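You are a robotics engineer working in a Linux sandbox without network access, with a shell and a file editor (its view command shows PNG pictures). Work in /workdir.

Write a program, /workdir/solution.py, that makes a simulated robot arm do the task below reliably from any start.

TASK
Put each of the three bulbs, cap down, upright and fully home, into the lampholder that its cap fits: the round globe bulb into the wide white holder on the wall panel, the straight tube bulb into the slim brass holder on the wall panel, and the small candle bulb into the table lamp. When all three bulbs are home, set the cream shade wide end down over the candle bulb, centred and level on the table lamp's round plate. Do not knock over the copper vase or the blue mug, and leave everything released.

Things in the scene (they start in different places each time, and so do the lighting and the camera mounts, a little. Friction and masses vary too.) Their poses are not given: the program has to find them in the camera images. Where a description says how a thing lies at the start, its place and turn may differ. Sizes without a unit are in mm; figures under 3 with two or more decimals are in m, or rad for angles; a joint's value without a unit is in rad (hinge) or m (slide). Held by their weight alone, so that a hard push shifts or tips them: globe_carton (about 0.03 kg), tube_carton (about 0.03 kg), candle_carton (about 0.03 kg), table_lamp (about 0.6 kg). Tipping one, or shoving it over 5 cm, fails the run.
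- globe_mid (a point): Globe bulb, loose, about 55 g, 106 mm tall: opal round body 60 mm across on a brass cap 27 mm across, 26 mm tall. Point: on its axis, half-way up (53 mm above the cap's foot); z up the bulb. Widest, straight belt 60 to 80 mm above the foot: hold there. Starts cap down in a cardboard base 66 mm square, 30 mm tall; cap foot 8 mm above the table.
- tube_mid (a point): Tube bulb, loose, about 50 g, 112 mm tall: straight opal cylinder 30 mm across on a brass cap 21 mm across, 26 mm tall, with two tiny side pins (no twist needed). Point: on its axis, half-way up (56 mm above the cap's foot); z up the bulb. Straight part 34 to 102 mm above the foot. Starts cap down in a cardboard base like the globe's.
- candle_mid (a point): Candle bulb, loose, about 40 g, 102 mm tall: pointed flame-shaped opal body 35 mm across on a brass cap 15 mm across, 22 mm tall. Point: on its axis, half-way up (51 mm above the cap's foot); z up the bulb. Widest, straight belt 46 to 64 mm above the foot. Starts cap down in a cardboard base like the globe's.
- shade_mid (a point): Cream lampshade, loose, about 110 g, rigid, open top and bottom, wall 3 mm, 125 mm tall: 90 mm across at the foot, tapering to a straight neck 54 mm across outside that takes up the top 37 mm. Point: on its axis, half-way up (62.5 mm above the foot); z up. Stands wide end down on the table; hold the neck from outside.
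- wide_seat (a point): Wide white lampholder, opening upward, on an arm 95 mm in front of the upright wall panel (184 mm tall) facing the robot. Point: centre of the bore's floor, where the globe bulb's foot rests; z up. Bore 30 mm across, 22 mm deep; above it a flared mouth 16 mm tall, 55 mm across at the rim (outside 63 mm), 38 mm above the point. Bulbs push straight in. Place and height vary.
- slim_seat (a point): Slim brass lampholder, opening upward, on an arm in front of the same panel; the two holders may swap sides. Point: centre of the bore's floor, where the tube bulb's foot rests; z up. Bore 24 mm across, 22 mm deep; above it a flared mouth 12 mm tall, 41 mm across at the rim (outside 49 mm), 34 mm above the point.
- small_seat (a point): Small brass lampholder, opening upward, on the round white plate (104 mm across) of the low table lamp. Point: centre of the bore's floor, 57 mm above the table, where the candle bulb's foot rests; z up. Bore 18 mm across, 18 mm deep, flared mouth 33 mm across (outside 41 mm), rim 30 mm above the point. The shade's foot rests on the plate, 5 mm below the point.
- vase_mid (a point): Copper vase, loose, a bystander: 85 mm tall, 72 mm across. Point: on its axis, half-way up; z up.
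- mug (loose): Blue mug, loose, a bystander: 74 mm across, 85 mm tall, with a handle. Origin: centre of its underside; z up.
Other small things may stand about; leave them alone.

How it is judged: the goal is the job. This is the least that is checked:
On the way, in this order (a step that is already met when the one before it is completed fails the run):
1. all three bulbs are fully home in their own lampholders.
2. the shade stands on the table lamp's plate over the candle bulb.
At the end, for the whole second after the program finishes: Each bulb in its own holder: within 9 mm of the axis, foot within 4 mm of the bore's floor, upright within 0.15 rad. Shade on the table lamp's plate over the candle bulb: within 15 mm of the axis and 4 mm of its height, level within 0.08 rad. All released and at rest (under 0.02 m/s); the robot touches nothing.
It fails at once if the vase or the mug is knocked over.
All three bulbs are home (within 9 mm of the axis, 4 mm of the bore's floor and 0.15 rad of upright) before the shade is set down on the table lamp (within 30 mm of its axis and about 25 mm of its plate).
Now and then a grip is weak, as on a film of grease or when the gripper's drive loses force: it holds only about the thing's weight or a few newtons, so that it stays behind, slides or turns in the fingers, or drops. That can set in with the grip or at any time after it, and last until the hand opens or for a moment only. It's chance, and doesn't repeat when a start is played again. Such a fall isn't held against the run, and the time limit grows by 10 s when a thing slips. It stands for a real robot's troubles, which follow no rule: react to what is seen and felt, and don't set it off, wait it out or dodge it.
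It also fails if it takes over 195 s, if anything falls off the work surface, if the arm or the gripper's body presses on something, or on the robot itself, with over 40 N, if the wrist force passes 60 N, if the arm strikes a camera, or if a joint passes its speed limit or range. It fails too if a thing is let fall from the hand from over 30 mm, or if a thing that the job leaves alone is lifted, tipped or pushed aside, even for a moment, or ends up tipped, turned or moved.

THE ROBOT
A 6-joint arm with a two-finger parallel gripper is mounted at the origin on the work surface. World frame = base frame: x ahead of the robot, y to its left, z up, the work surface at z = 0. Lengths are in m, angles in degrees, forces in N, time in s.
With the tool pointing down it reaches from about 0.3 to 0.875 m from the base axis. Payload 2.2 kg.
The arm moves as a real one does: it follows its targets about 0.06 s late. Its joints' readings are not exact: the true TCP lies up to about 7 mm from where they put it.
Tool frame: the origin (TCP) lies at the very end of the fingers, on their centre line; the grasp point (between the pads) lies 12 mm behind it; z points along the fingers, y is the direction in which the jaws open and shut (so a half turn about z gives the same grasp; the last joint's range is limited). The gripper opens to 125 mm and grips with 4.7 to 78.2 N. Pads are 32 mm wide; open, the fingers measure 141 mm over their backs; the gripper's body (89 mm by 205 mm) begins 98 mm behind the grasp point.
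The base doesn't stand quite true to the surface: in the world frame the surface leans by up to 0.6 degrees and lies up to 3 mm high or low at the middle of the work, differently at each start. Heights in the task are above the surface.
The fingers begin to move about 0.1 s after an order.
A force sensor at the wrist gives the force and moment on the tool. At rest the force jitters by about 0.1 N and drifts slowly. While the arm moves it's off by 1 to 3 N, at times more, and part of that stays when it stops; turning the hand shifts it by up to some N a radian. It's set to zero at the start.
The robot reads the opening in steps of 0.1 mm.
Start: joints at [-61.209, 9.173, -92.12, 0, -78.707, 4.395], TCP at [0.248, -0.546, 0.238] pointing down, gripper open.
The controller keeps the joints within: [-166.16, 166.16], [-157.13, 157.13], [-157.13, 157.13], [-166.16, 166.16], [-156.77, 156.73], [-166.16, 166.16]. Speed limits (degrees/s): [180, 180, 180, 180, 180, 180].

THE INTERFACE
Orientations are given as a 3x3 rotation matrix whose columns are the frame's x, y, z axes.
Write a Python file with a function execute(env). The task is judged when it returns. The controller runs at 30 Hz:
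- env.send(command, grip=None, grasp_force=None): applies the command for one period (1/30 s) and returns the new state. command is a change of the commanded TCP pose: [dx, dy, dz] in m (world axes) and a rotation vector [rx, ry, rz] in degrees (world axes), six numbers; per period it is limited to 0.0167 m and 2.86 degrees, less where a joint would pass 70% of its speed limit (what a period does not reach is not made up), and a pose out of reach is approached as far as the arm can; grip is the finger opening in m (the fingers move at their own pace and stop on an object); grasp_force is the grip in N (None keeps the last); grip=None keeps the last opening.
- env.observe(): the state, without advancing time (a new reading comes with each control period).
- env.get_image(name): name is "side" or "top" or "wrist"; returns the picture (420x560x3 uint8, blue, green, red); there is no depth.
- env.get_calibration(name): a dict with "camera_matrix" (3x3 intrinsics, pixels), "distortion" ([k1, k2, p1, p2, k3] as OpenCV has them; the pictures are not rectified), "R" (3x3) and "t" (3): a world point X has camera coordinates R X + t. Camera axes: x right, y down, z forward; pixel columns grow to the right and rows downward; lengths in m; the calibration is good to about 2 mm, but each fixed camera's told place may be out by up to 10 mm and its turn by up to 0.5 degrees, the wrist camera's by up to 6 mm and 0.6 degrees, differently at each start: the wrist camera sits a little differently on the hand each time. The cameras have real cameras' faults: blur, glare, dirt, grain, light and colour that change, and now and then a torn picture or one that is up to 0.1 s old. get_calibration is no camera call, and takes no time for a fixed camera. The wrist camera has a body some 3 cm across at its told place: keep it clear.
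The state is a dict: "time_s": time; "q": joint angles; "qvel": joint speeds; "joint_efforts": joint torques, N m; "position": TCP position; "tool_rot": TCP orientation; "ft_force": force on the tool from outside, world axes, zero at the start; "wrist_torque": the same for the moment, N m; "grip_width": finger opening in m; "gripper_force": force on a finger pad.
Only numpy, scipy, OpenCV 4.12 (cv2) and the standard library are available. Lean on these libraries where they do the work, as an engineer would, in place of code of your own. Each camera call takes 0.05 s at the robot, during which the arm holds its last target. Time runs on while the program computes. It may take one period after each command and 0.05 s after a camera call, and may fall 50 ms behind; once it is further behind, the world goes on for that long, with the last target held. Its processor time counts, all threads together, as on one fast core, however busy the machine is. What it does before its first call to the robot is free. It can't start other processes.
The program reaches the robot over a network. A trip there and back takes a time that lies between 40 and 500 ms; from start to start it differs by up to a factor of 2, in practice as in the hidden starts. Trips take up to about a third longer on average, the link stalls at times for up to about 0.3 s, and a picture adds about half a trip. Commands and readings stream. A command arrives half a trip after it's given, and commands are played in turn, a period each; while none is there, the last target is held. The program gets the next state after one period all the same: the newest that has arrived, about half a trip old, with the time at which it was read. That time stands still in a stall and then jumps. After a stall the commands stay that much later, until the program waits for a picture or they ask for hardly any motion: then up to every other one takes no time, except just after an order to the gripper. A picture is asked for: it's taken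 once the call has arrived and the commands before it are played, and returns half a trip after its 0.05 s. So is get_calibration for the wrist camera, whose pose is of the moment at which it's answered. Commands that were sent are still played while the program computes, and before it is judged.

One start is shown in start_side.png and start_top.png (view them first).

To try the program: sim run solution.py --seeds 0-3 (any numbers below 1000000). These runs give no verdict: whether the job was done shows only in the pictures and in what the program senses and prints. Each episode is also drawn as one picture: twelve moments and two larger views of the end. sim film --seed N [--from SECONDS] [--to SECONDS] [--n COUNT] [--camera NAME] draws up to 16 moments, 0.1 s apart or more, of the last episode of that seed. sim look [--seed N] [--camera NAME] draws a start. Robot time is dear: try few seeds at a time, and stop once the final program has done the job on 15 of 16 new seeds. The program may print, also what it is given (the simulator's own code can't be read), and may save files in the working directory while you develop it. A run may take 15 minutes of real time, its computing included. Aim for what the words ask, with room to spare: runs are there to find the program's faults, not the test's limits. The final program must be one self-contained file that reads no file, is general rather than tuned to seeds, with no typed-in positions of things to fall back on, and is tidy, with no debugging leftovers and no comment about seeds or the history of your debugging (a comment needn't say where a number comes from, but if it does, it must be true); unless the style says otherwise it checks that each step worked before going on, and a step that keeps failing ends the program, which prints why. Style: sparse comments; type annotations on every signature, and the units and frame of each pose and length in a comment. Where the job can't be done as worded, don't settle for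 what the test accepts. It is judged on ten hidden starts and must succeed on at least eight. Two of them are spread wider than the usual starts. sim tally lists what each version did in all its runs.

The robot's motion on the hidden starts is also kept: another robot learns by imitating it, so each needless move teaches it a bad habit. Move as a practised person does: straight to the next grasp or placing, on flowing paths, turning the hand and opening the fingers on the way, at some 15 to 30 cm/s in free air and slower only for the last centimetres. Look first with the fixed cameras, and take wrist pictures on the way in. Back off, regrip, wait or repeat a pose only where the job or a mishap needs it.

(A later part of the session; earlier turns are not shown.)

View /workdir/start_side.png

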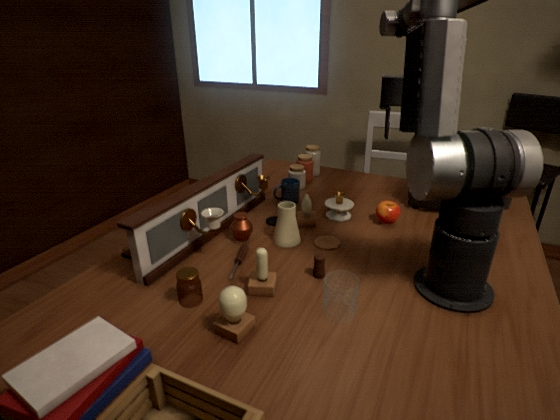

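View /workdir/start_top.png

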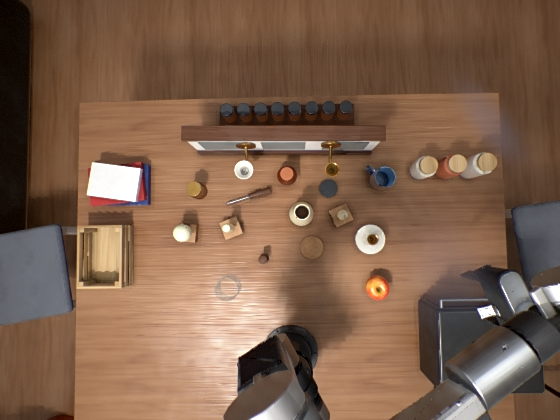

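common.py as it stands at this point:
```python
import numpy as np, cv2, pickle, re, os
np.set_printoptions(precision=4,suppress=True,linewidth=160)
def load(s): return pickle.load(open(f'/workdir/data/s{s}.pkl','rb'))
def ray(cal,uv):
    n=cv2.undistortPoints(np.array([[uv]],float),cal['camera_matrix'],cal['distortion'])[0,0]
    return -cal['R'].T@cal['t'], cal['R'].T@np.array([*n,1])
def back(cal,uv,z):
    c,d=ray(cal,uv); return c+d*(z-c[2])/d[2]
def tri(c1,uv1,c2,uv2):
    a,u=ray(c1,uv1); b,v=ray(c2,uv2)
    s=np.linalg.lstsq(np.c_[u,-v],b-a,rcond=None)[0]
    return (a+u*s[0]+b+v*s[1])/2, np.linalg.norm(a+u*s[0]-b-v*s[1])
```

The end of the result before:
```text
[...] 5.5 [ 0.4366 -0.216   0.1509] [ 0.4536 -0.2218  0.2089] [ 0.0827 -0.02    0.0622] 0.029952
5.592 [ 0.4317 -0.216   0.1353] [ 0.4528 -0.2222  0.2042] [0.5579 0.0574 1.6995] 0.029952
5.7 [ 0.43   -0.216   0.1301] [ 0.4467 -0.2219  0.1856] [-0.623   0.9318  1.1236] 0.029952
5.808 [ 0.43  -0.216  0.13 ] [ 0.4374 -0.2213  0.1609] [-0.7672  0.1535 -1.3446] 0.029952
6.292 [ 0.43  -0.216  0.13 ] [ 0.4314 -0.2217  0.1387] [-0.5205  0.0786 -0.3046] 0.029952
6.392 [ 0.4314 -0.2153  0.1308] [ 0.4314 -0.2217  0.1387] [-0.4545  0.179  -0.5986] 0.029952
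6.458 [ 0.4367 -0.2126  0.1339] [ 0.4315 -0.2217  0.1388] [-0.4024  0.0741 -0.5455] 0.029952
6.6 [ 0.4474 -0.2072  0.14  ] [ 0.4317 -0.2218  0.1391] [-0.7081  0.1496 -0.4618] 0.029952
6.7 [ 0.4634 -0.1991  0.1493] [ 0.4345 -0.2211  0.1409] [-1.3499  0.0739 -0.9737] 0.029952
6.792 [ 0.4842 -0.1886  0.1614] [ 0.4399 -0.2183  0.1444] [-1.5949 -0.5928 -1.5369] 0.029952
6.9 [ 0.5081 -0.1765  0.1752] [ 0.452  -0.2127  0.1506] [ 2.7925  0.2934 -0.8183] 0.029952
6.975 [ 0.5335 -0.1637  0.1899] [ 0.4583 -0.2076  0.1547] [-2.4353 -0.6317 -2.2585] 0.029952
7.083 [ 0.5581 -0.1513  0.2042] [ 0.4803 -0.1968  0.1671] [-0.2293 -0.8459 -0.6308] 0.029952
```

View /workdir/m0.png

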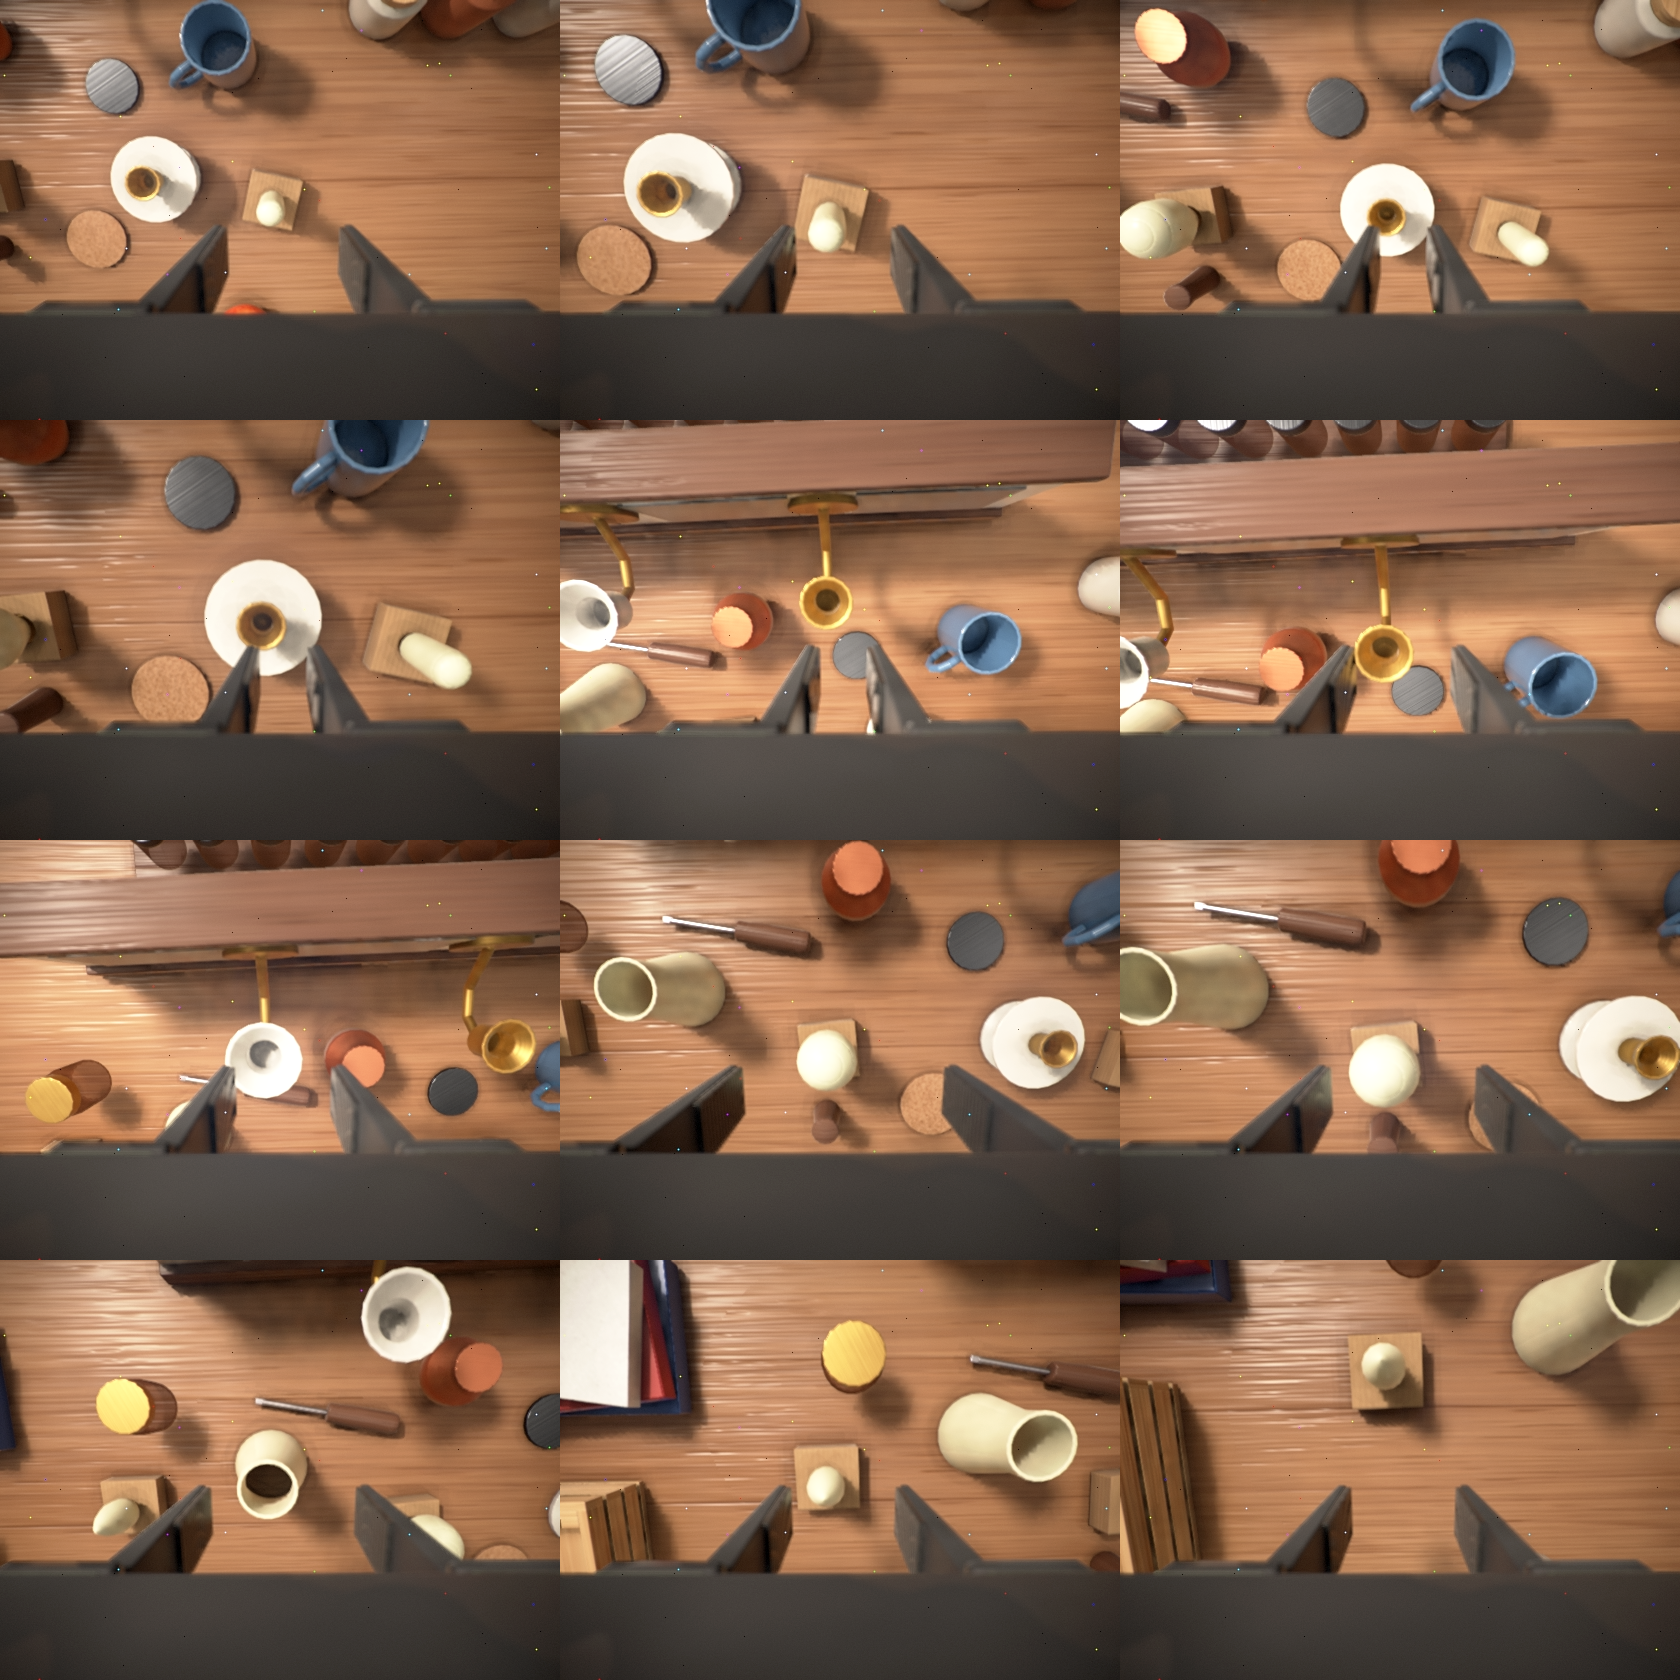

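```bash
cd /workdir; python3 - <<'E'
from common import *
d=pickle.load(open('data/m3.pkl','rb'))
cal=d['cal']; s=load(3)['s1']
R=cal['R']@s['tool_rot']; C=s['tool_rot'].T@(-cal['R'].T@cal['t']-s['position'])
print(R,C)
def pr(X): 
    return cv2.projectPoints(np.array(X,float),cv2.Rodrigues(R)[0],-R@C,cal['camera_matrix'],cal['distortion'])[0][:,0]
out=[]
for i in [4,2,9,8]:
    n,im,s,P,_=d['pics'][i]; w=s['grip_width']/2
    z=cv2.resize(im[210:330,70:490],None,fx=4,fy=4,interpolation=cv2.INTER_CUBIC)
    z=(255*(z/255.)**.7).astype(np.uint8)
    for sg in (-1,1):
        for p in pr([[x,sg*(w+y),zz] for x in (-.016,.016) for y in (0,.008) for zz in (0,-.024,-.05)]):
            cv2.circle(z,tuple(((p-[70,210]+.5)*4-.5).round().astype(int)),2,(0,255,0),-1)
    out.append(z)
cv2.imwrite('m0.png',np.vstack(out))
c=[d['pics'][4][1][170:290,355:485],d['pics'][3][1][165:285,0:130],d['pics'][10][1][200:320,60:190],d['pics'][11][1][110:230,375:525][:,:130],d['pics'][7][1][150:270,430:560],d['pics'][9][1][145:265,430:560]]
c+=[load(1)['side'][280:360,205:292],load(6)['side'][235:315,200:287],load(15)['side'][268:348,210:297]]
c=[cv2.resize(x,(520,480),interpolation=cv2.INTER_CUBIC) for x in c]
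cv2.imwrite('m1.png',np.vstack([np.hstack(c[i*3:i*3+3]) for i in range(3)]))
E
```

View /workdir/m0.png

View /workdir/m1.png

```text
[[-0.0014  1.     -0.0002]
 [-0.9782 -0.0014 -0.2076]
 [-0.2076 -0.0001  0.9782]] [ 0.0661 -0.0008 -0.2053]
```

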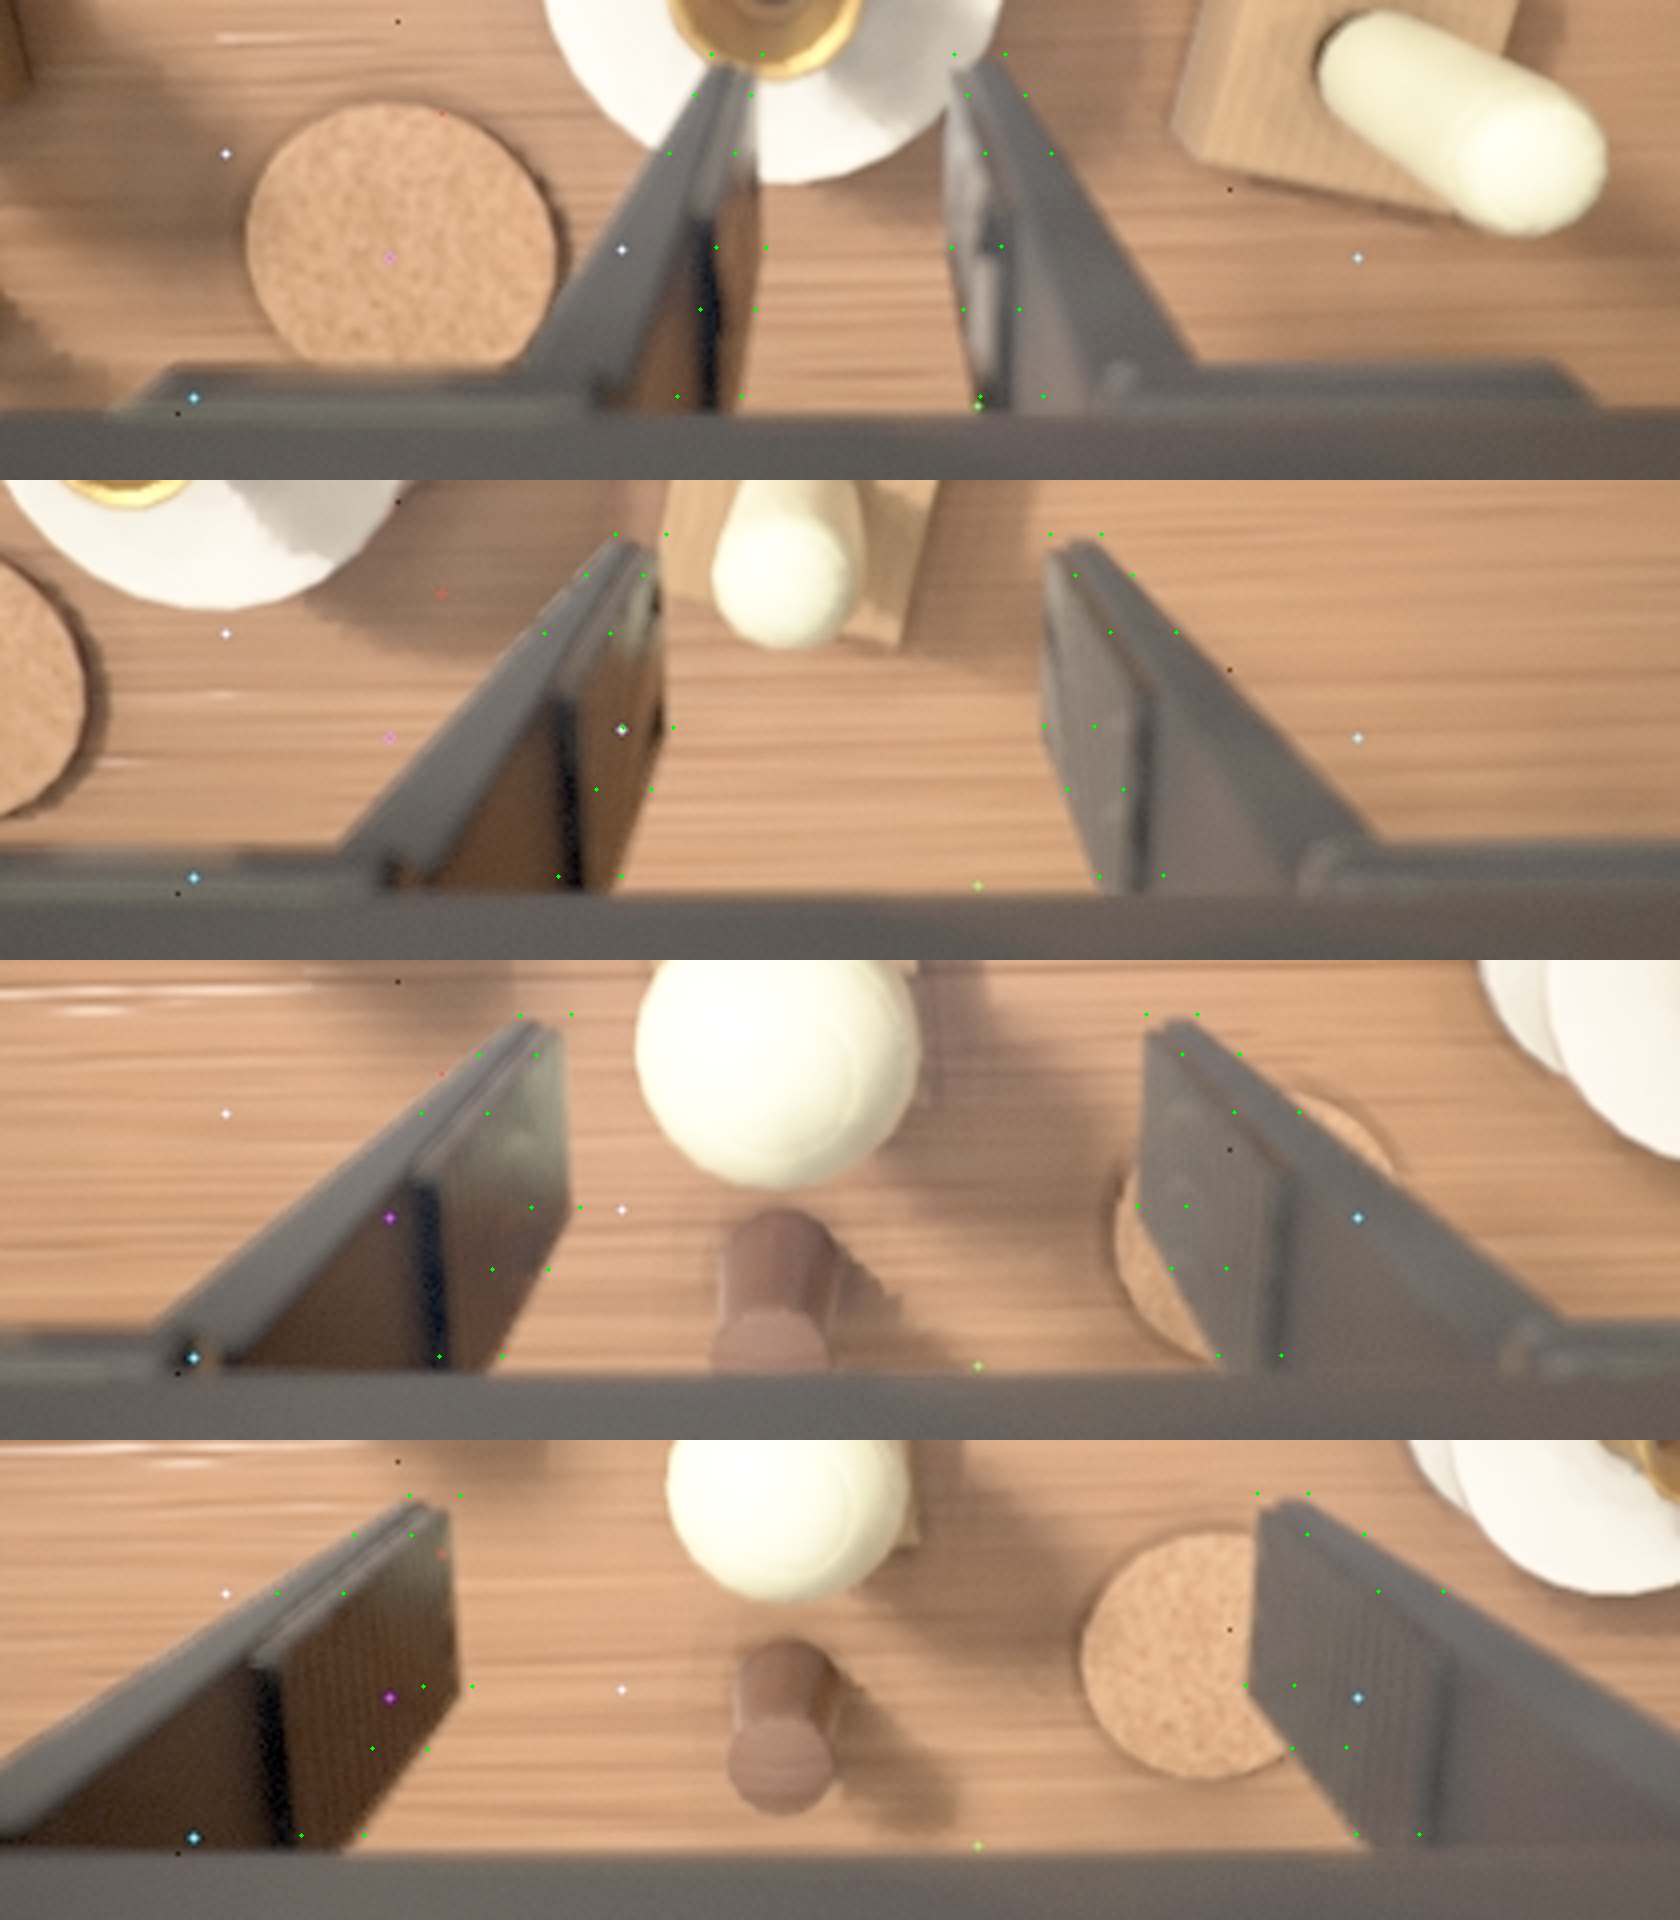

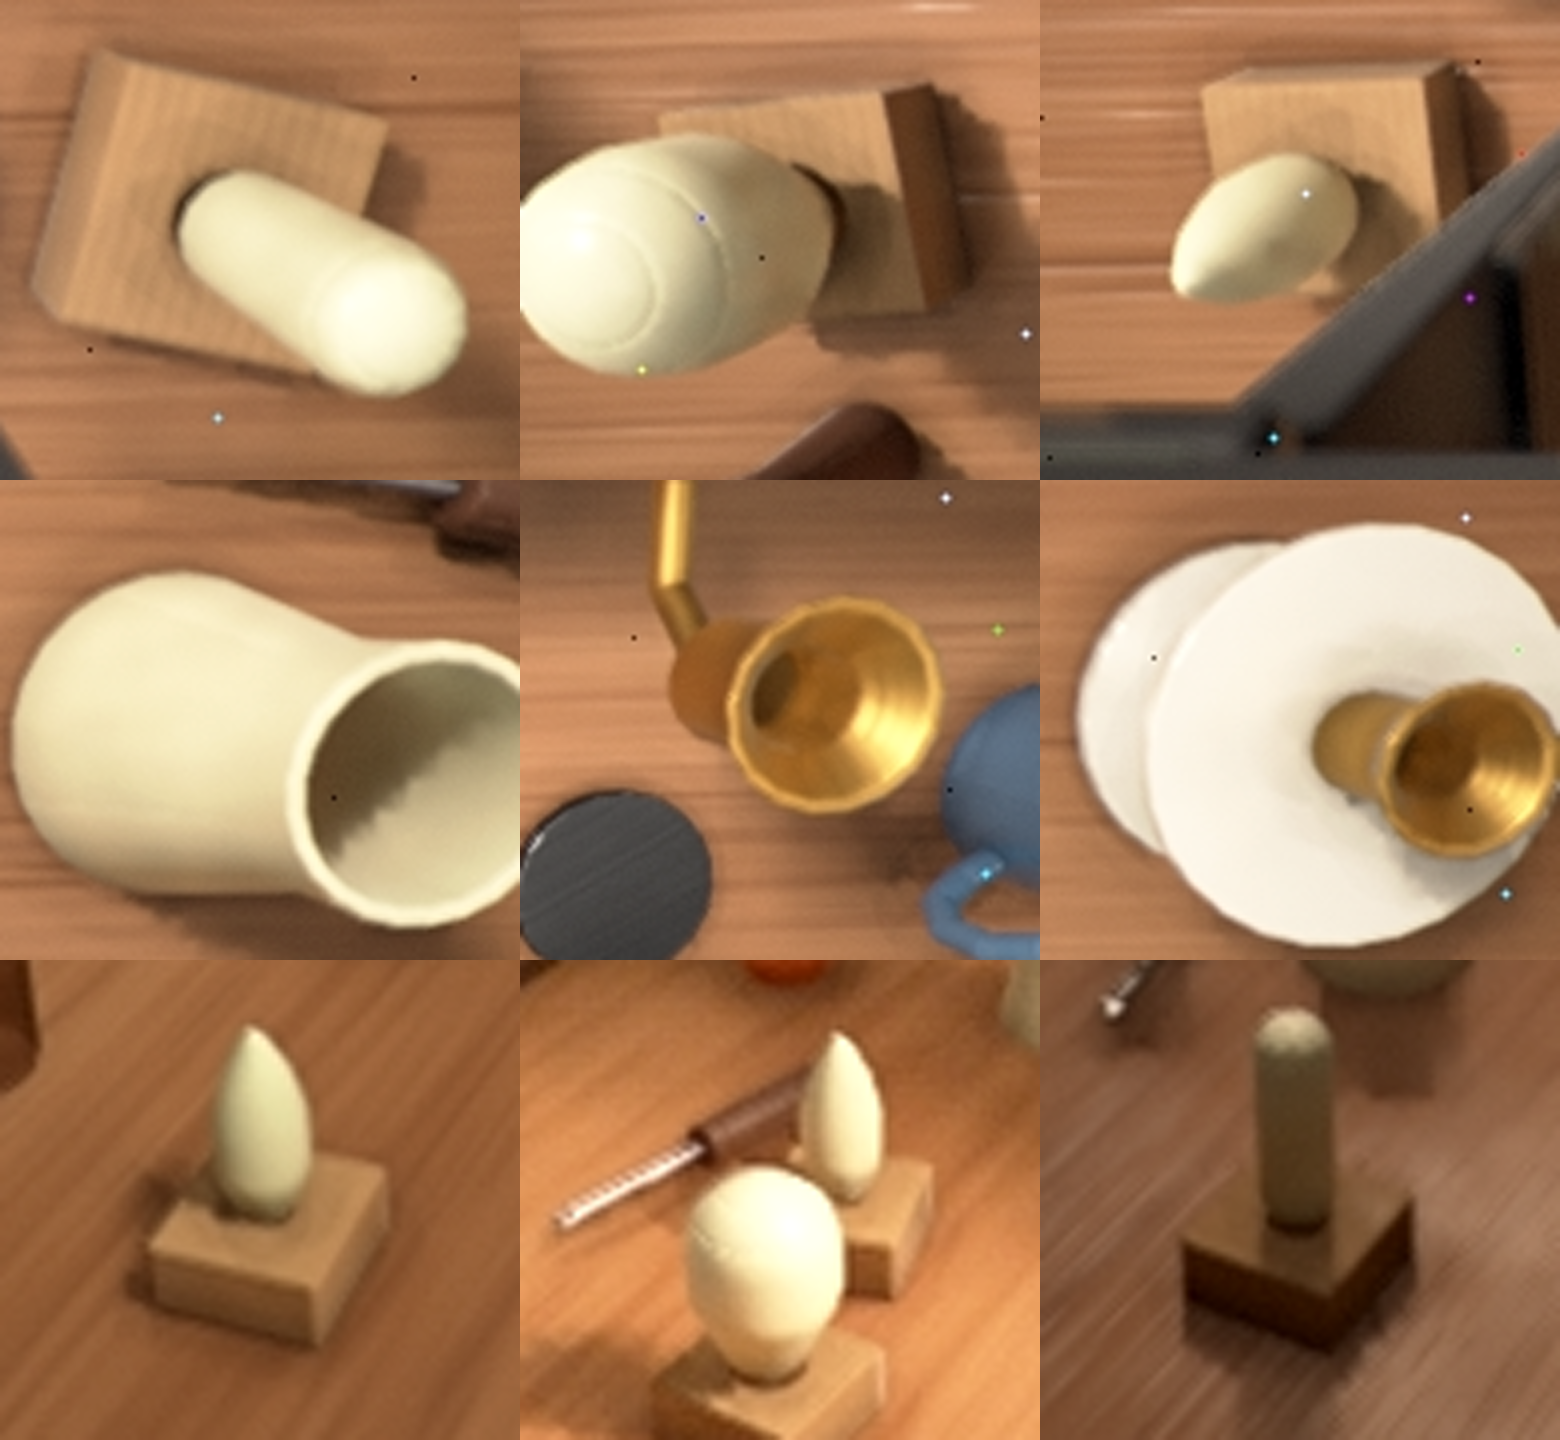

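```bash
cd /workdir; cat > vis.py <<'E'
from __future__ import annotations

import itertools
from dataclasses import dataclass, field, replace
from typing import Any, Callable

import cv2
import numpy as np
from scipy import ndimage
from scipy.spatial.transform import Rotation

cv2.setNumThreads(1)
Array = np.ndarray
UP = np.array([0.0, 0.0, 1.0])

# How brightness, greenness and yellowness step up on entering a surface from its surroundings.
PALE, WHITE, BRASS, DARK = range(4)
LOOKS = np.array([[0.5, 0.5, 0.0], [0.45, 0.35, -0.2], [0.15, 0.1, 0.75], [-1.0, 0.0, 0.0]], np.float32)


@dataclass(frozen=True)
class Part:
    rings: tuple[tuple[float, float], ...]  # convex stack of (height, radius), mm, from the thing's foot
    look: int
    hidden_by: tuple[int, ...] = ()
    weight: float = 1.0


@dataclass(frozen=True)
class Shape:
    parts: tuple[Part, ...]
    middle: float  # m above the foot
    rest: float | None  # m, the foot's height above the table at the start, if known


SHAPES = {
    "globe": Shape((Part(((26, 14), (38, 21.5), (50, 27.5), (60, 30), (80, 30), (90, 26.5), (99, 18.5), (106, 6)), PALE),), 0.070, 0.008),
    "tube": Shape((Part(((26, 11), (34, 15), (102, 15), (108, 12), (112, 5)), PALE),), 0.070, 0.008),
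    "candle": Shape((Part(((22, 8), (33, 14), (46, 17.5), (64, 17.5), (78, 13.5), (92, 7), (102, 1.5)), PALE),), 0.055, 0.008),
    "shade": Shape((Part(((0, 45), (88, 27)), PALE, (1,)), Part(((88, 27), (125, 27)), PALE, (0,)),
                    Part(((125, 24),), DARK)), 0.108, 0.0),
    "lamp": Shape((Part(((-9, 52), (-5, 52)), WHITE, (1, 2)), Part(((30, 20.5),), BRASS), Part(((-5, 13), (18, 13)), BRASS, (1,))), 0.030, 0.057),
    "wide": Shape((Part(((38, 31.5),), WHITE), Part(((-4, 19), (22, 19)), WHITE, (0,))), 0.038, None),
    "slim": Shape((Part(((34, 24.5),), BRASS), Part(((-4, 16), (22, 16)), BRASS, (0,))), 0.034, None),
}


@dataclass
class Outline:
    points: Array  # m, world
    normals: Array  # outward, in the picture
    looks: Array
    weights: Array

    def where(self, keep: Array) -> Outline:
        return Outline(self.points[keep], self.normals[keep], self.looks[keep], self.weights[keep])


def unit(v: Array) -> Array:
    return v / (np.linalg.norm(v, axis=-1, keepdims=True) + 1e-12)


def inside(polygon: Array, pixels: Array, margin: float) -> Array:
    return np.array([cv2.pointPolygonTest(polygon, p, True) > -margin for p in pixels.tolist()], bool)


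def sample(image: Array, pixels: Array) -> Array:
    return cv2.remap(image, np.ascontiguousarray(pixels, np.float32), None, cv2.INTER_LINEAR)


class View:
    """A rectified picture's edges and its camera: a world point X (m) lies at rot (X - eye)."""

    def __init__(self, image: Array, lens: dict, rot: Array, eye: Array) -> None:
        self.matrix, self.rot, self.eye = lens["camera_matrix"], rot, eye
        self.blind: list[Array] = []
        self.image = cv2.undistort(image, self.matrix, lens["distortion"])
        blue, green, red = cv2.split(cv2.GaussianBlur(self.image.astype(np.float32), (0, 0), 0.7))
        channels = (np.sqrt(blue + green + 20),
                    cv2.GaussianBlur((green - red) / (green + red + 30), (0, 0), 0.7),
                    cv2.GaussianBlur((green - blue) / (green + blue + 30), (0, 0), 0.7))
        slopes, directions = [], []
        for channel in channels:
            dx, dy = cv2.Sobel(channel, -1, 1, 0), cv2.Sobel(channel, -1, 0, 1)
            size = cv2.magnitude(dx, dy)
            grain = 2.5 * float(np.median(size[100:310:3, 100:460:3])) + 1e-3
            slopes.append(cv2.merge([dx / grain, dy / grain]))
            directions.append(cv2.merge([dx / (size + grain), dy / (size + grain)]))
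        self.slopes, self.directions = ([sum(-w * c for w, c in zip(look, fields) if w) for look in LOOKS]
                                        for fields in (slopes, directions))

    def project(self, points: Array) -> Array:
        seen = (points - self.eye) @ (self.matrix @ self.rot).T
        return seen[..., :2] / seen[..., 2:]

    def hull(self, points: Array) -> Array:
        return cv2.convexHull(self.project(points).astype(np.float32))

    def visible(self, outline: Outline) -> Outline:
        pixels = self.project(outline.points)
        keep = np.all((pixels > 4) & (pixels < np.array(self.image.shape[1::-1]) - 5), axis=1)
        for polygon in self.blind:
            keep &= ~inside(polygon, pixels, 3.0)
        return outline.where(keep)


CIRCLE = np.array([[np.cos(a), np.sin(a), 0.0] for a in np.linspace(0, 2 * np.pi, 36, endpoint=False)])


def surface(part: Part, foot: Array, rot: Array) -> Array:
    """Points (m, world) on a part of a thing whose frame has origin foot (m) and axes rot (world)."""
    rings = np.array(part.rings) / 1000
    return foot + (rings[:, 1, None, None] * CIRCLE + rings[:, 0, None, None] * UP).reshape(-1, 3) @ rot.T


def outline_of(view: View, shape: Shape, foot: Array, rot: Array = np.eye(3), count: int = 24) -> Outline:
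    """The contours of a thing with its foot at foot (m, world) and axes rot."""
    corners = []
    for part in shape.parts:
        points = surface(part, foot, rot)
        pixels = view.project(points).astype(np.float32)
        order = cv2.convexHull(pixels, returnPoints=False)[:, 0]
        order = np.append(order, order[0])
        corners.append((points[order], pixels[order]))
    pieces = []
    for part, (points, pixels) in zip(shape.parts, corners):
        sides = np.diff(pixels, axis=0)
        run = np.append(0, np.cumsum(np.hypot(*sides.T)))
        along = (np.arange(count) + 0.5) * run[-1] / count
        i = np.searchsorted(run, along) - 1
        share = ((along - run[i]) / (run[i + 1] - run[i]))[:, None]
        keep = np.ones(count, bool)
        for other in part.hidden_by:
            keep &= ~inside(corners[other][1], pixels[i] + share * sides[i], 0.7)
        pieces.append([a[keep] for a in (points[i] + share * (points[i + 1] - points[i]), unit(sides[i, ::-1] * [1, -1]),
                                         np.full(count, part.look), np.full(count, part.weight * run[-1]))])
    return Outline(*map(np.concatenate, zip(*pieces)))


def responses(fields: list[Array], outline: Outline, pixels: Array) -> Array:
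    """Edge response across the outline at pixels[point, trial]."""
    out = np.zeros(pixels.shape[:2], np.float32)
    for look in set(outline.looks.tolist()):
        own = outline.looks == look
        found, normals = sample(fields[look], pixels[own]), outline.normals[own].astype(np.float32)
        out[own] = found[..., 0] * normals[:, :1] + found[..., 1] * normals[:, 1:]
    return out


def match(view: View, outline: Outline, shifts: Array) -> Array:
    """How well the outline matches the picture (1 at best) at each of the shifts (pixels)."""
    if len(outline.points) < 6:
        return np.zeros(len(shifts))
    pixels = view.project(outline.points).astype(np.float32)[:, None] + shifts.astype(np.float32)
    return outline.weights @ responses(view.directions, outline, pixels) / outline.weights.sum()


def match_places(view: View, shape: Shape, feet: Array) -> Array:
    """Match of an upright thing at each of some nearby feet (m, world)."""
    centre, middle = feet.mean(axis=0), shape.middle * UP
    return match(view, outline_of(view, shape, centre), view.project(feet + middle) - view.project(centre + middle))


STEP = 0.004
XS, YS = np.arange(0.28, 0.80, STEP), np.arange(-0.56, 0.56, STEP)


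def match_map(view: View, shape: Shape, height: float, xs: Array, ys: Array, tile: int) -> Array:
    feet = np.stack(np.meshgrid(xs, ys, height, indexing="ij"), -1)[:, :, 0]
    out = np.zeros(feet.shape[:2])
    for i, j in itertools.product(range(0, len(xs), tile), range(0, len(ys), tile)):
        block = feet[i:i + tile, j:j + tile]
        out[i:i + tile, j:j + tile] = match_places(view, shape, block.reshape(-1, 3)).reshape(block.shape[:2])
    return out


def peaks(scores: Array, count: int) -> list[tuple[int, int]]:
    i, j = np.nonzero(scores == ndimage.maximum_filter(scores, 7))
    return [(i[k], j[k]) for k in np.argsort(-scores[i, j])[:count]]


def pixel_grid(reach: float, step: float) -> Array:
    ticks = np.arange(-reach, reach + step / 2, step)
    return np.stack(np.meshgrid(ticks, ticks), -1).reshape(-1, 2)
E
cat > t1.py <<'E'
from common import *
from vis import *
import time
def views(s):
    d=load(s); return [View(d[c],d[c+'_cal'],d[c+'_cal']['R'],-d[c+'_cal']['R'].T@d[c+'_cal']['t']) for c in ('top','side')]
def cands(top,side,name):
    sh=SHAPES[name]; h=sh.rest if sh.rest is not None else 0.12
    m=match_map(top,sh,h,XS,YS,26); out=[]
    for i,j in peaks(m,12):
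        f=np.array([XS[i],YS[j],h]); best=(-1,f)
        for z in ([h] if sh.rest is not None else np.arange(.075,.17,.015)):
            mid=f+sh.middle*UP; g=mid+(mid-top.eye)*(z-h)/(mid-top.eye)[2]-sh.middle*UP
            sc=match(side,outline_of(side,sh,g),pixel_grid(7,1)).max()
            if sc>best[0]: best=(sc,g)
        out.append((m[i,j],best[0],best[1]))
    return sorted(out,key=lambda c:-c[0]-.6*c[1])
def draw(v,name,f,im,sc,off,col):
    for p in v.project(outline_of(v,SHAPES[name],f).points): cv2.circle(im,tuple(((p-off+.5)*sc-.5).round().astype(int)),1,col,-1)
if __name__=='__main__':
  for s in range(32):
    t=time.time(); top,side=views(s); t1=time.time()-t
    r={n:cands(top,side,n) for n in SHAPES}
    print(s,round(t1,2),round(time.time()-t,2))
    for n,c in r.items(): print('   %-7s'%n,' | '.join('%.2f %.2f (%.3f %.3f %.3f)'%(a,b,*f) for a,b,f in c[:3]))
E
python3 t1.py | head -130
```

```text
0 0.14 0.91
   globe   0.76 0.88 (0.508 0.216 0.008) | 0.57 0.58 (0.484 -0.188 0.008) | 0.54 0.60 (0.648 -0.456 0.008)
   tube    0.76 0.87 (0.480 0.056 0.008) | 0.75 0.69 (0.468 -0.316 0.008) | 0.65 0.48 (0.756 0.328 0.008)
   candle  0.79 0.84 (0.472 -0.316 0.008) | 0.70 0.75 (0.480 0.060 0.008) | 0.60 0.51 (0.468 -0.156 0.008)
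   shade   0.62 0.64 (0.484 -0.184 0.000) | 0.33 0.38 (0.652 -0.248 0.000) | 0.33 0.37 (0.668 -0.268 0.000)
   lamp    0.64 0.65 (0.548 0.392 0.057) | 0.40 0.28 (0.660 -0.484 0.057) | 0.28 0.26 (0.460 -0.288 0.057)
   wide    0.82 0.70 (0.667 0.134 0.105) | 0.63 0.62 (0.503 0.210 0.075) | 0.53 0.39 (0.482 -0.182 0.075)
   slim    0.81 0.36 (0.630 0.252 0.150) | 0.74 0.37 (0.675 -0.133 0.105) | 0.35 0.46 (0.546 0.369 0.105)
1 0.08 0.82
   globe   0.84 0.67 (0.472 -0.364 0.008) | 0.82 0.23 (0.680 -0.148 0.008) | 0.64 0.46 (0.420 -0.216 0.008)
   tube    0.81 0.80 (0.512 0.036 0.008) | 0.63 0.49 (0.764 0.320 0.008) | 0.65 0.40 (0.764 -0.292 0.008)
   candle  0.77 0.68 (0.512 0.036 0.008) | 0.63 0.80 (0.400 0.412 0.008) | 0.53 0.55 (0.768 -0.088 0.008)
   shade   0.70 0.61 (0.420 -0.208 0.000) | 0.51 0.36 (0.472 0.156 0.000) | 0.30 0.48 (0.588 -0.304 0.000)
   lamp    0.71 0.67 (0.468 0.160 0.057) | 0.39 0.19 (0.656 -0.464 0.057) | 0.29 0.33 (0.792 -0.264 0.057)
   wide    0.86 0.65 (0.667 -0.138 0.105) | 0.75 0.38 (0.470 -0.353 0.075) | 0.55 0.44 (0.420 -0.207 0.105)
   slim    0.78 0.26 (0.578 0.346 0.075) | 0.57 0.39 (0.668 0.104 0.120) | 0.58 0.31 (0.654 -0.558 0.090)
2 0.06 0.83
   globe   0.76 0.72 (0.536 -0.192 0.008) | 0.61 0.42 (0.496 0.388 0.008) | 0.72 0.13 (0.696 0.076 0.008)
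   tube    0.64 0.84 (0.448 0.124 0.008) | 0.62 0.63 (0.468 -0.044 0.008) | 0.48 0.51 (0.548 -0.184 0.008)
   candle  0.60 0.81 (0.468 -0.044 0.008) | 0.61 0.71 (0.448 0.128 0.008) | 0.47 0.59 (0.544 -0.180 0.008)
   shade   0.43 0.61 (0.492 0.372 0.000) | 0.42 0.32 (0.416 -0.396 0.000) | 0.31 0.33 (0.672 -0.500 0.000)
   lamp    0.59 0.62 (0.416 -0.400 0.057) | 0.32 0.26 (0.676 -0.484 0.057) | 0.28 0.26 (0.656 -0.488 0.057)
   wide    0.74 0.72 (0.680 0.072 0.120) | 0.68 0.59 (0.532 -0.187 0.075) | 0.51 0.54 (0.495 0.375 0.075)
   slim    0.40 0.41 (0.683 -0.190 0.105) | 0.33 0.40 (0.765 -0.189 0.090) | 0.28 0.41 (0.712 -0.267 0.090)
3 0.08 0.61
   globe   0.82 0.67 (0.444 0.020 0.008) | 0.66 0.34 (0.520 0.200 0.008) | 0.60 0.27 (0.472 0.344 0.008)
   tube    0.78 0.81 (0.420 -0.360 0.008) | 0.45 0.56 (0.432 0.032 0.008) | 0.48 0.52 (0.544 0.176 0.008)
   candle  0.76 0.72 (0.420 -0.364 0.008) | 0.61 0.63 (0.476 0.364 0.008) | 0.47 0.62 (0.436 0.036 0.008)
   shade   0.55 0.58 (0.520 0.192 0.000) | 0.48 0.28 (0.448 -0.212 0.000) | 0.32 0.33 (0.668 -0.512 0.000)
   lamp    0.72 0.58 (0.452 -0.216 0.057) | 0.34 0.24 (0.652 -0.496 0.057) | 0.34 0.24 (0.668 -0.492 0.057)
   wide    0.82 0.68 (0.652 0.092 0.120) | 0.75 0.58 (0.445 0.021 0.075) | 0.59 0.47 (0.518 0.189 0.090)
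   slim    0.61 0.34 (0.659 -0.121 0.105) | 0.45 0.26 (0.586 0.321 0.075) | 0.31 0.31 (0.449 -0.212 0.075)
4 0.06 0.67
   globe   0.84 0.42 (0.412 -0.148 0.008) | 0.83 0.14 (0.640 0.156 0.008) | 0.65 0.39 (0.484 -0.356 0.008)
   tube    0.82 0.51 (0.408 0.144 0.008) | 0.75 0.39 (0.420 -0.032 0.008) | 0.66 0.46 (0.476 -0.364 0.008)
   candle  0.81 0.41 (0.408 0.144 0.008) | 0.74 0.53 (0.424 -0.028 0.008) | 0.62 0.44 (0.476 -0.376 0.008)
   shade   0.58 0.33 (0.504 -0.388 0.000) | 0.49 0.21 (0.500 0.360 0.000) | 0.34 0.27 (0.660 -0.516 0.000)
   lamp    0.74 0.48 (0.504 0.360 0.057) | 0.38 0.21 (0.652 -0.480 0.057) | 0.32 0.09 (0.504 -0.388 0.057)
   wide    0.86 0.41 (0.625 0.142 0.135) | 0.80 0.38 (0.412 -0.145 0.075) | 0.62 0.26 (0.640 -0.552 0.120)
   slim    0.71 0.17 (0.612 0.298 0.165) | 0.58 0.31 (0.619 -0.142 0.105) | 0.41 0.23 (0.494 0.330 0.150)
5 0.07 0.74
   globe   0.70 0.80 (0.476 0.396 0.008) | 0.80 0.24 (0.680 0.104 0.008) | 0.62 0.53 (0.468 -0.288 0.008)
   tube    0.78 0.71 (0.448 -0.176 0.008) | 0.71 0.47 (0.468 -0.304 0.008) | 0.59 0.64 (0.756 -0.148 0.008)
   candle  0.76 0.67 (0.448 -0.176 0.008) | 0.76 0.64 (0.468 -0.308 0.008) | 0.61 0.62 (0.760 -0.152 0.008)
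   shade   0.57 0.50 (0.440 0.176 0.000) | 0.34 0.40 (0.660 -0.500 0.000) | 0.46 0.20 (0.472 0.044 0.000)
   lamp    0.64 0.43 (0.468 0.056 0.057) | 0.41 0.23 (0.652 -0.480 0.057) | 0.22 0.24 (0.592 -0.288 0.057)
   wide    0.82 0.68 (0.661 0.095 0.135) | 0.57 0.38 (0.441 0.180 0.075) | 0.47 0.50 (0.474 0.379 0.075)
   slim    0.85 0.26 (0.607 0.313 0.075) | 0.69 0.32 (0.659 -0.199 0.105) | 0.59 0.23 (0.608 0.023 0.165)
6 0.05 0.6
   globe   0.70 0.67 (0.444 0.304 0.008) | 0.69 0.13 (0.688 -0.096 0.008) | 0.36 0.55 (0.644 -0.468 0.008)
   tube    0.51 0.61 (0.784 0.316 0.008) | 0.56 0.53 (0.480 0.184 0.008) | 0.63 0.38 (0.544 -0.200 0.008)
   candle  0.59 0.69 (0.480 0.188 0.008) | 0.63 0.32 (0.548 -0.200 0.008) | 0.51 0.50 (0.788 0.320 0.008)
   shade   0.63 0.52 (0.472 -0.060 0.000) | 0.38 0.30 (0.456 -0.388 0.000) | 0.26 0.33 (0.664 -0.512 0.000)
   lamp    0.57 0.56 (0.456 -0.388 0.057) | 0.26 0.26 (0.648 -0.496 0.057) | 0.24 0.19 (0.472 -0.048 0.057)
   wide    0.72 0.42 (0.666 -0.090 0.150) | 0.62 0.53 (0.448 0.293 0.075) | 0.39 0.49 (0.534 -0.172 0.150)
   slim    0.39 0.38 (0.684 0.128 0.120) | 0.31 0.38 (0.760 -0.103 0.075) | 0.34 0.19 (0.706 -0.274 0.075)
7 0.06 0.65
   globe   0.82 0.68 (0.480 -0.360 0.008) | 0.84 0.19 (0.688 0.112 0.008) | 0.50 0.54 (0.664 -0.476 0.008)
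   tube    0.81 0.62 (0.472 0.044 0.008) | 0.63 0.51 (0.488 -0.360 0.008) | 0.67 0.45 (0.400 0.196 0.008)
   candle  0.73 0.62 (0.400 0.200 0.008) | 0.77 0.53 (0.476 0.044 0.008) | 0.59 0.62 (0.488 -0.364 0.008)
   shade   0.64 0.61 (0.536 0.320 0.000) | 0.49 0.29 (0.404 -0.200 0.000) | 0.35 0.36 (0.668 -0.504 0.000)
   lamp    0.76 0.59 (0.412 -0.200 0.057) | 0.40 0.28 (0.664 -0.484 0.057) | 0.26 0.25 (0.784 -0.196 0.057)
   wide    0.87 0.72 (0.668 0.104 0.120) | 0.76 0.58 (0.475 -0.349 0.075) | 0.62 0.45 (0.537 0.326 0.075)
   slim    0.66 0.45 (0.646 0.276 0.075) | 0.65 0.38 (0.659 -0.106 0.090) | 0.45 0.32 (0.412 -0.199 0.075)
8 0.05 0.65
   globe   0.84 0.65 (0.436 0.300 0.008) | 0.69 0.18 (0.624 -0.128 0.008) | 0.57 0.28 (0.504 0.164 0.008)
   tube    0.77 0.52 (0.508 0.180 0.008) | 0.73 0.46 (0.416 -0.388 0.008) | 0.65 0.39 (0.692 0.332 0.008)
   candle  0.80 0.60 (0.508 0.180 0.008) | 0.71 0.33 (0.416 -0.392 0.008) | 0.63 0.39 (0.696 0.332 0.008)
   shade   0.72 0.42 (0.460 -0.036 0.000) | 0.34 0.30 (0.576 -0.344 0.000) | 0.32 0.31 (0.668 -0.524 0.000)
   lamp    0.74 0.64 (0.436 -0.172 0.057) | 0.35 0.26 (0.652 -0.496 0.057) | 0.18 0.28 (0.668 0.076 0.057)
   wide    0.75 0.57 (0.612 -0.120 0.120) | 0.78 0.51 (0.435 0.292 0.075) | 0.69 0.27 (0.456 -0.035 0.165)
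   slim    0.70 0.50 (0.569 0.245 0.150) | 0.64 0.54 (0.598 0.191 0.105) | 0.33 0.54 (0.639 0.130 0.105)
9 0.08 0.85
   globe   0.66 0.79 (0.504 -0.336 0.008) | 0.50 0.54 (0.460 -0.168 0.008) | 0.56 0.43 (0.672 -0.192 0.008)
   tube    0.47 0.77 (0.464 -0.184 0.008) | 0.46 0.58 (0.732 0.296 0.008) | 0.51 0.43 (0.760 -0.316 0.008)
   candle  0.47 0.73 (0.464 -0.184 0.008) | 0.41 0.83 (0.440 -0.024 0.008) | 0.39 0.80 (0.480 -0.008 0.008)
   shade   0.40 0.47 (0.488 0.236 0.000) | 0.27 0.28 (0.672 -0.496 0.000) | 0.23 0.32 (0.528 -0.364 0.000)
   lamp    0.21 0.60 (0.436 0.360 0.057) | 0.31 0.25 (0.672 -0.480 0.057) | 0.20 0.25 (0.788 -0.296 0.057)
   wide    0.65 0.71 (0.662 -0.185 0.090) | 0.61 0.40 (0.503 -0.324 0.075) | 0.44 0.55 (0.461 -0.164 0.090)
   slim    0.24 0.47 (0.646 0.095 0.090) | 0.24 0.36 (0.744 0.104 0.075) | 0.27 0.30 (0.740 -0.166 0.075)
10 0.06 0.69
   globe   0.83 0.81 (0.484 0.024 0.008) | 0.78 0.19 (0.648 -0.208 0.008) | 0.62 0.35 (0.392 0.404 0.008)
   tube    0.74 0.85 (0.468 0.164 0.008) | 0.68 0.66 (0.484 -0.364 0.008) | 0.61 0.44 (0.728 -0.348 0.008)
   candle  0.78 0.79 (0.484 -0.368 0.008) | 0.73 0.68 (0.472 0.168 0.008) | 0.70 0.40 (0.744 0.052 0.008)
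   shade   0.57 0.60 (0.396 0.388 0.000) | 0.47 0.28 (0.444 -0.148 0.000) | 0.28 0.42 (0.588 -0.324 0.000)
   lamp    0.73 0.66 (0.436 -0.140 0.057) | 0.35 0.23 (0.660 -0.480 0.057) | 0.26 0.28 (0.760 -0.328 0.057)
   wide    0.83 0.65 (0.641 -0.200 0.090) | 0.77 0.53 (0.481 0.018 0.075) | 0.58 0.40 (0.394 0.387 0.090)
   slim    0.59 0.55 (0.649 0.108 0.090) | 0.71 0.30 (0.610 0.330 0.075) | 0.36 0.44 (0.435 -0.140 0.075)
11 0.06 0.6
   globe   0.67 0.22 (0.640 0.088 0.008) | 0.50 0.42 (0.632 -0.464 0.008) | 0.39 0.45 (0.588 -0.316 0.008)
   tube    0.48 0.51 (0.620 -0.472 0.008) | 0.43 0.52 (0.604 -0.308 0.008) | 0.46 0.43 (0.744 -0.312 0.008)
   candle  0.52 0.49 (0.620 -0.464 0.008) | 0.54 0.40 (0.748 -0.316 0.008) | 0.42 0.49 (0.444 0.352 0.008)
   shade   0.52 0.45 (0.420 0.212 0.000) | 0.37 0.35 (0.656 -0.504 0.000) | 0.29 0.38 (0.580 -0.320 0.000)
   lamp    0.27 0.66 (0.416 -0.380 0.057) | 0.31 0.24 (0.656 -0.484 0.057) | 0.22 0.24 (0.660 -0.504 0.057)
   wide    0.50 0.62 (0.624 0.080 0.120) | 0.41 0.46 (0.649 -0.578 0.075) | 0.41 0.43 (0.572 -0.308 0.120)
   slim    0.75 0.45 (0.603 0.313 0.075) | 0.68 0.40 (0.607 -0.012 0.150) | 0.58 0.25 (0.650 -0.575 0.090)
12 0.06 0.84
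   globe   0.70 0.37 (0.396 -0.352 0.008) | 0.79 0.18 (0.652 0.092 0.008) | 0.52 0.47 (0.652 -0.480 0.008)
   tube    0.77 0.56 (0.400 0.192 0.008) | 0.74 0.36 (0.436 0.040 0.008) | 0.59 0.49 (0.388 0.368 0.008)
   candle  0.78 0.49 (0.400 0.192 0.008) | 0.72 0.42 (0.436 0.040 0.008) | 0.55 0.51 (0.388 0.376 0.008)
   shade   0.64 0.27 (0.460 -0.140 0.000) | 0.46 0.23 (0.424 0.360 0.000) | 0.31 0.24 (0.672 -0.516 0.000)
   lamp    0.70 0.65 (0.424 0.364 0.057) | 0.35 0.24 (0.664 -0.480 0.057) | 0.22 0.31 (0.780 -0.200 0.057)
   wide    0.85 0.65 (0.636 0.088 0.120) | 0.73 0.45 (0.657 -0.571 0.075) | 0.64 0.49 (0.399 -0.337 0.075)
   slim    0.55 0.37 (0.643 -0.146 0.105) | 0.43 0.35 (0.641 0.316 0.075) | 0.34 0.39 (0.424 0.358 0.075)
13 0.06 0.6
   globe   0.55 0.85 (0.424 0.340 0.008) | 0.55 0.54 (0.480 0.064 0.008) | 0.69 0.23 (0.660 -0.088 0.008)
   tube    0.66 0.70 (0.492 -0.172 0.008) | 0.42 0.54 (0.416 0.344 0.008) | 0.48 0.44 (0.512 -0.292 0.008)
   candle  0.65 0.61 (0.492 -0.172 0.008) | 0.48 0.56 (0.512 -0.296 0.008) | 0.42 0.63 (0.456 0.176 0.008)
   shade   0.56 0.59 (0.480 0.060 0.000) | 0.43 0.25 (0.476 -0.292 0.000) | 0.27 0.32 (0.620 -0.308 0.000)
   lamp    0.57 0.61 (0.476 -0.288 0.057) | 0.28 0.27 (0.676 -0.480 0.057) | 0.27 0.26 (0.656 -0.488 0.057)
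   wide    0.71 0.76 (0.645 -0.083 0.135) | 0.49 0.56 (0.481 0.063 0.075) | 0.33 0.69 (0.427 0.329 0.075)
   slim    0.68 0.41 (0.644 0.299 0.165) | 0.39 0.52 (0.652 0.212 0.120) | 0.38 0.41 (0.641 -0.000 0.135)
14 0.06 0.89
   globe   0.83 0.48 (0.468 0.004 0.008) | 0.82 0.13 (0.660 0.108 0.008) | 0.60 0.28 (0.468 0.180 0.008)
   tube    0.77 0.33 (0.444 0.304 0.008) | 0.66 0.47 (0.472 -0.308 0.008) | 0.58 0.44 (0.488 0.156 0.008)
   candle  0.66 0.52 (0.472 -0.312 0.008) | 0.74 0.17 (0.444 0.308 0.008) | 0.56 0.38 (0.488 0.156 0.008)
   shade   0.58 0.31 (0.464 0.176 0.000) | 0.41 0.26 (0.420 -0.156 0.000) | 0.33 0.30 (0.672 -0.512 0.000)
   lamp    0.66 0.64 (0.424 -0.156 0.057) | 0.17 0.61 (0.440 -0.224 0.057) | 0.31 0.23 (0.652 -0.484 0.057)
   wide    0.83 0.68 (0.647 0.101 0.105) | 0.69 0.48 (0.469 0.004 0.090) | 0.55 0.48 (0.465 0.175 0.075)
   slim    0.77 0.33 (0.590 0.325 0.075) | 0.70 0.43 (0.640 -0.152 0.120) | 0.46 0.29 (0.651 -0.563 0.105)
15 0.08 0.87
   globe   0.75 0.39 (0.440 -0.352 0.008) | 0.68 0.26 (0.632 -0.152 0.008) | 0.56 0.45 (0.516 0.136 0.008)
   tube    0.80 0.31 (0.424 0.356 0.008) | 0.74 0.32 (0.436 0.028 0.008) | 0.53 0.44 (0.444 -0.176 0.008)
   candle  0.72 0.37 (0.436 0.028 0.008) | 0.74 0.22 (0.424 0.360 0.008) | 0.51 0.53 (0.448 -0.196 0.008)
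   shade   0.68 0.29 (0.512 0.132 0.000) | 0.47 0.21 (0.476 -0.176 0.000) | 0.37 0.16 (0.624 -0.148 0.000)
   lamp    0.74 0.67 (0.480 -0.184 0.057) | 0.28 0.28 (0.672 -0.480 0.057) | 0.27 0.28 (0.616 -0.348 0.057)
   wide    0.64 0.49 (0.441 -0.341 0.075) | 0.66 0.43 (0.654 -0.562 0.090) | 0.61 0.51 (0.512 0.134 0.075)
   slim    0.73 0.35 (0.595 0.367 0.075) | 0.65 0.47 (0.621 0.134 0.135) | 0.40 0.43 (0.482 -0.178 0.075)
16 0.06 0.79
   globe   0.70 0.27 (0.664 -0.228 0.008) | 0.64 0.23 (0.428 -0.404 0.008) | 0.47 0.36 (0.648 -0.500 0.008)
```

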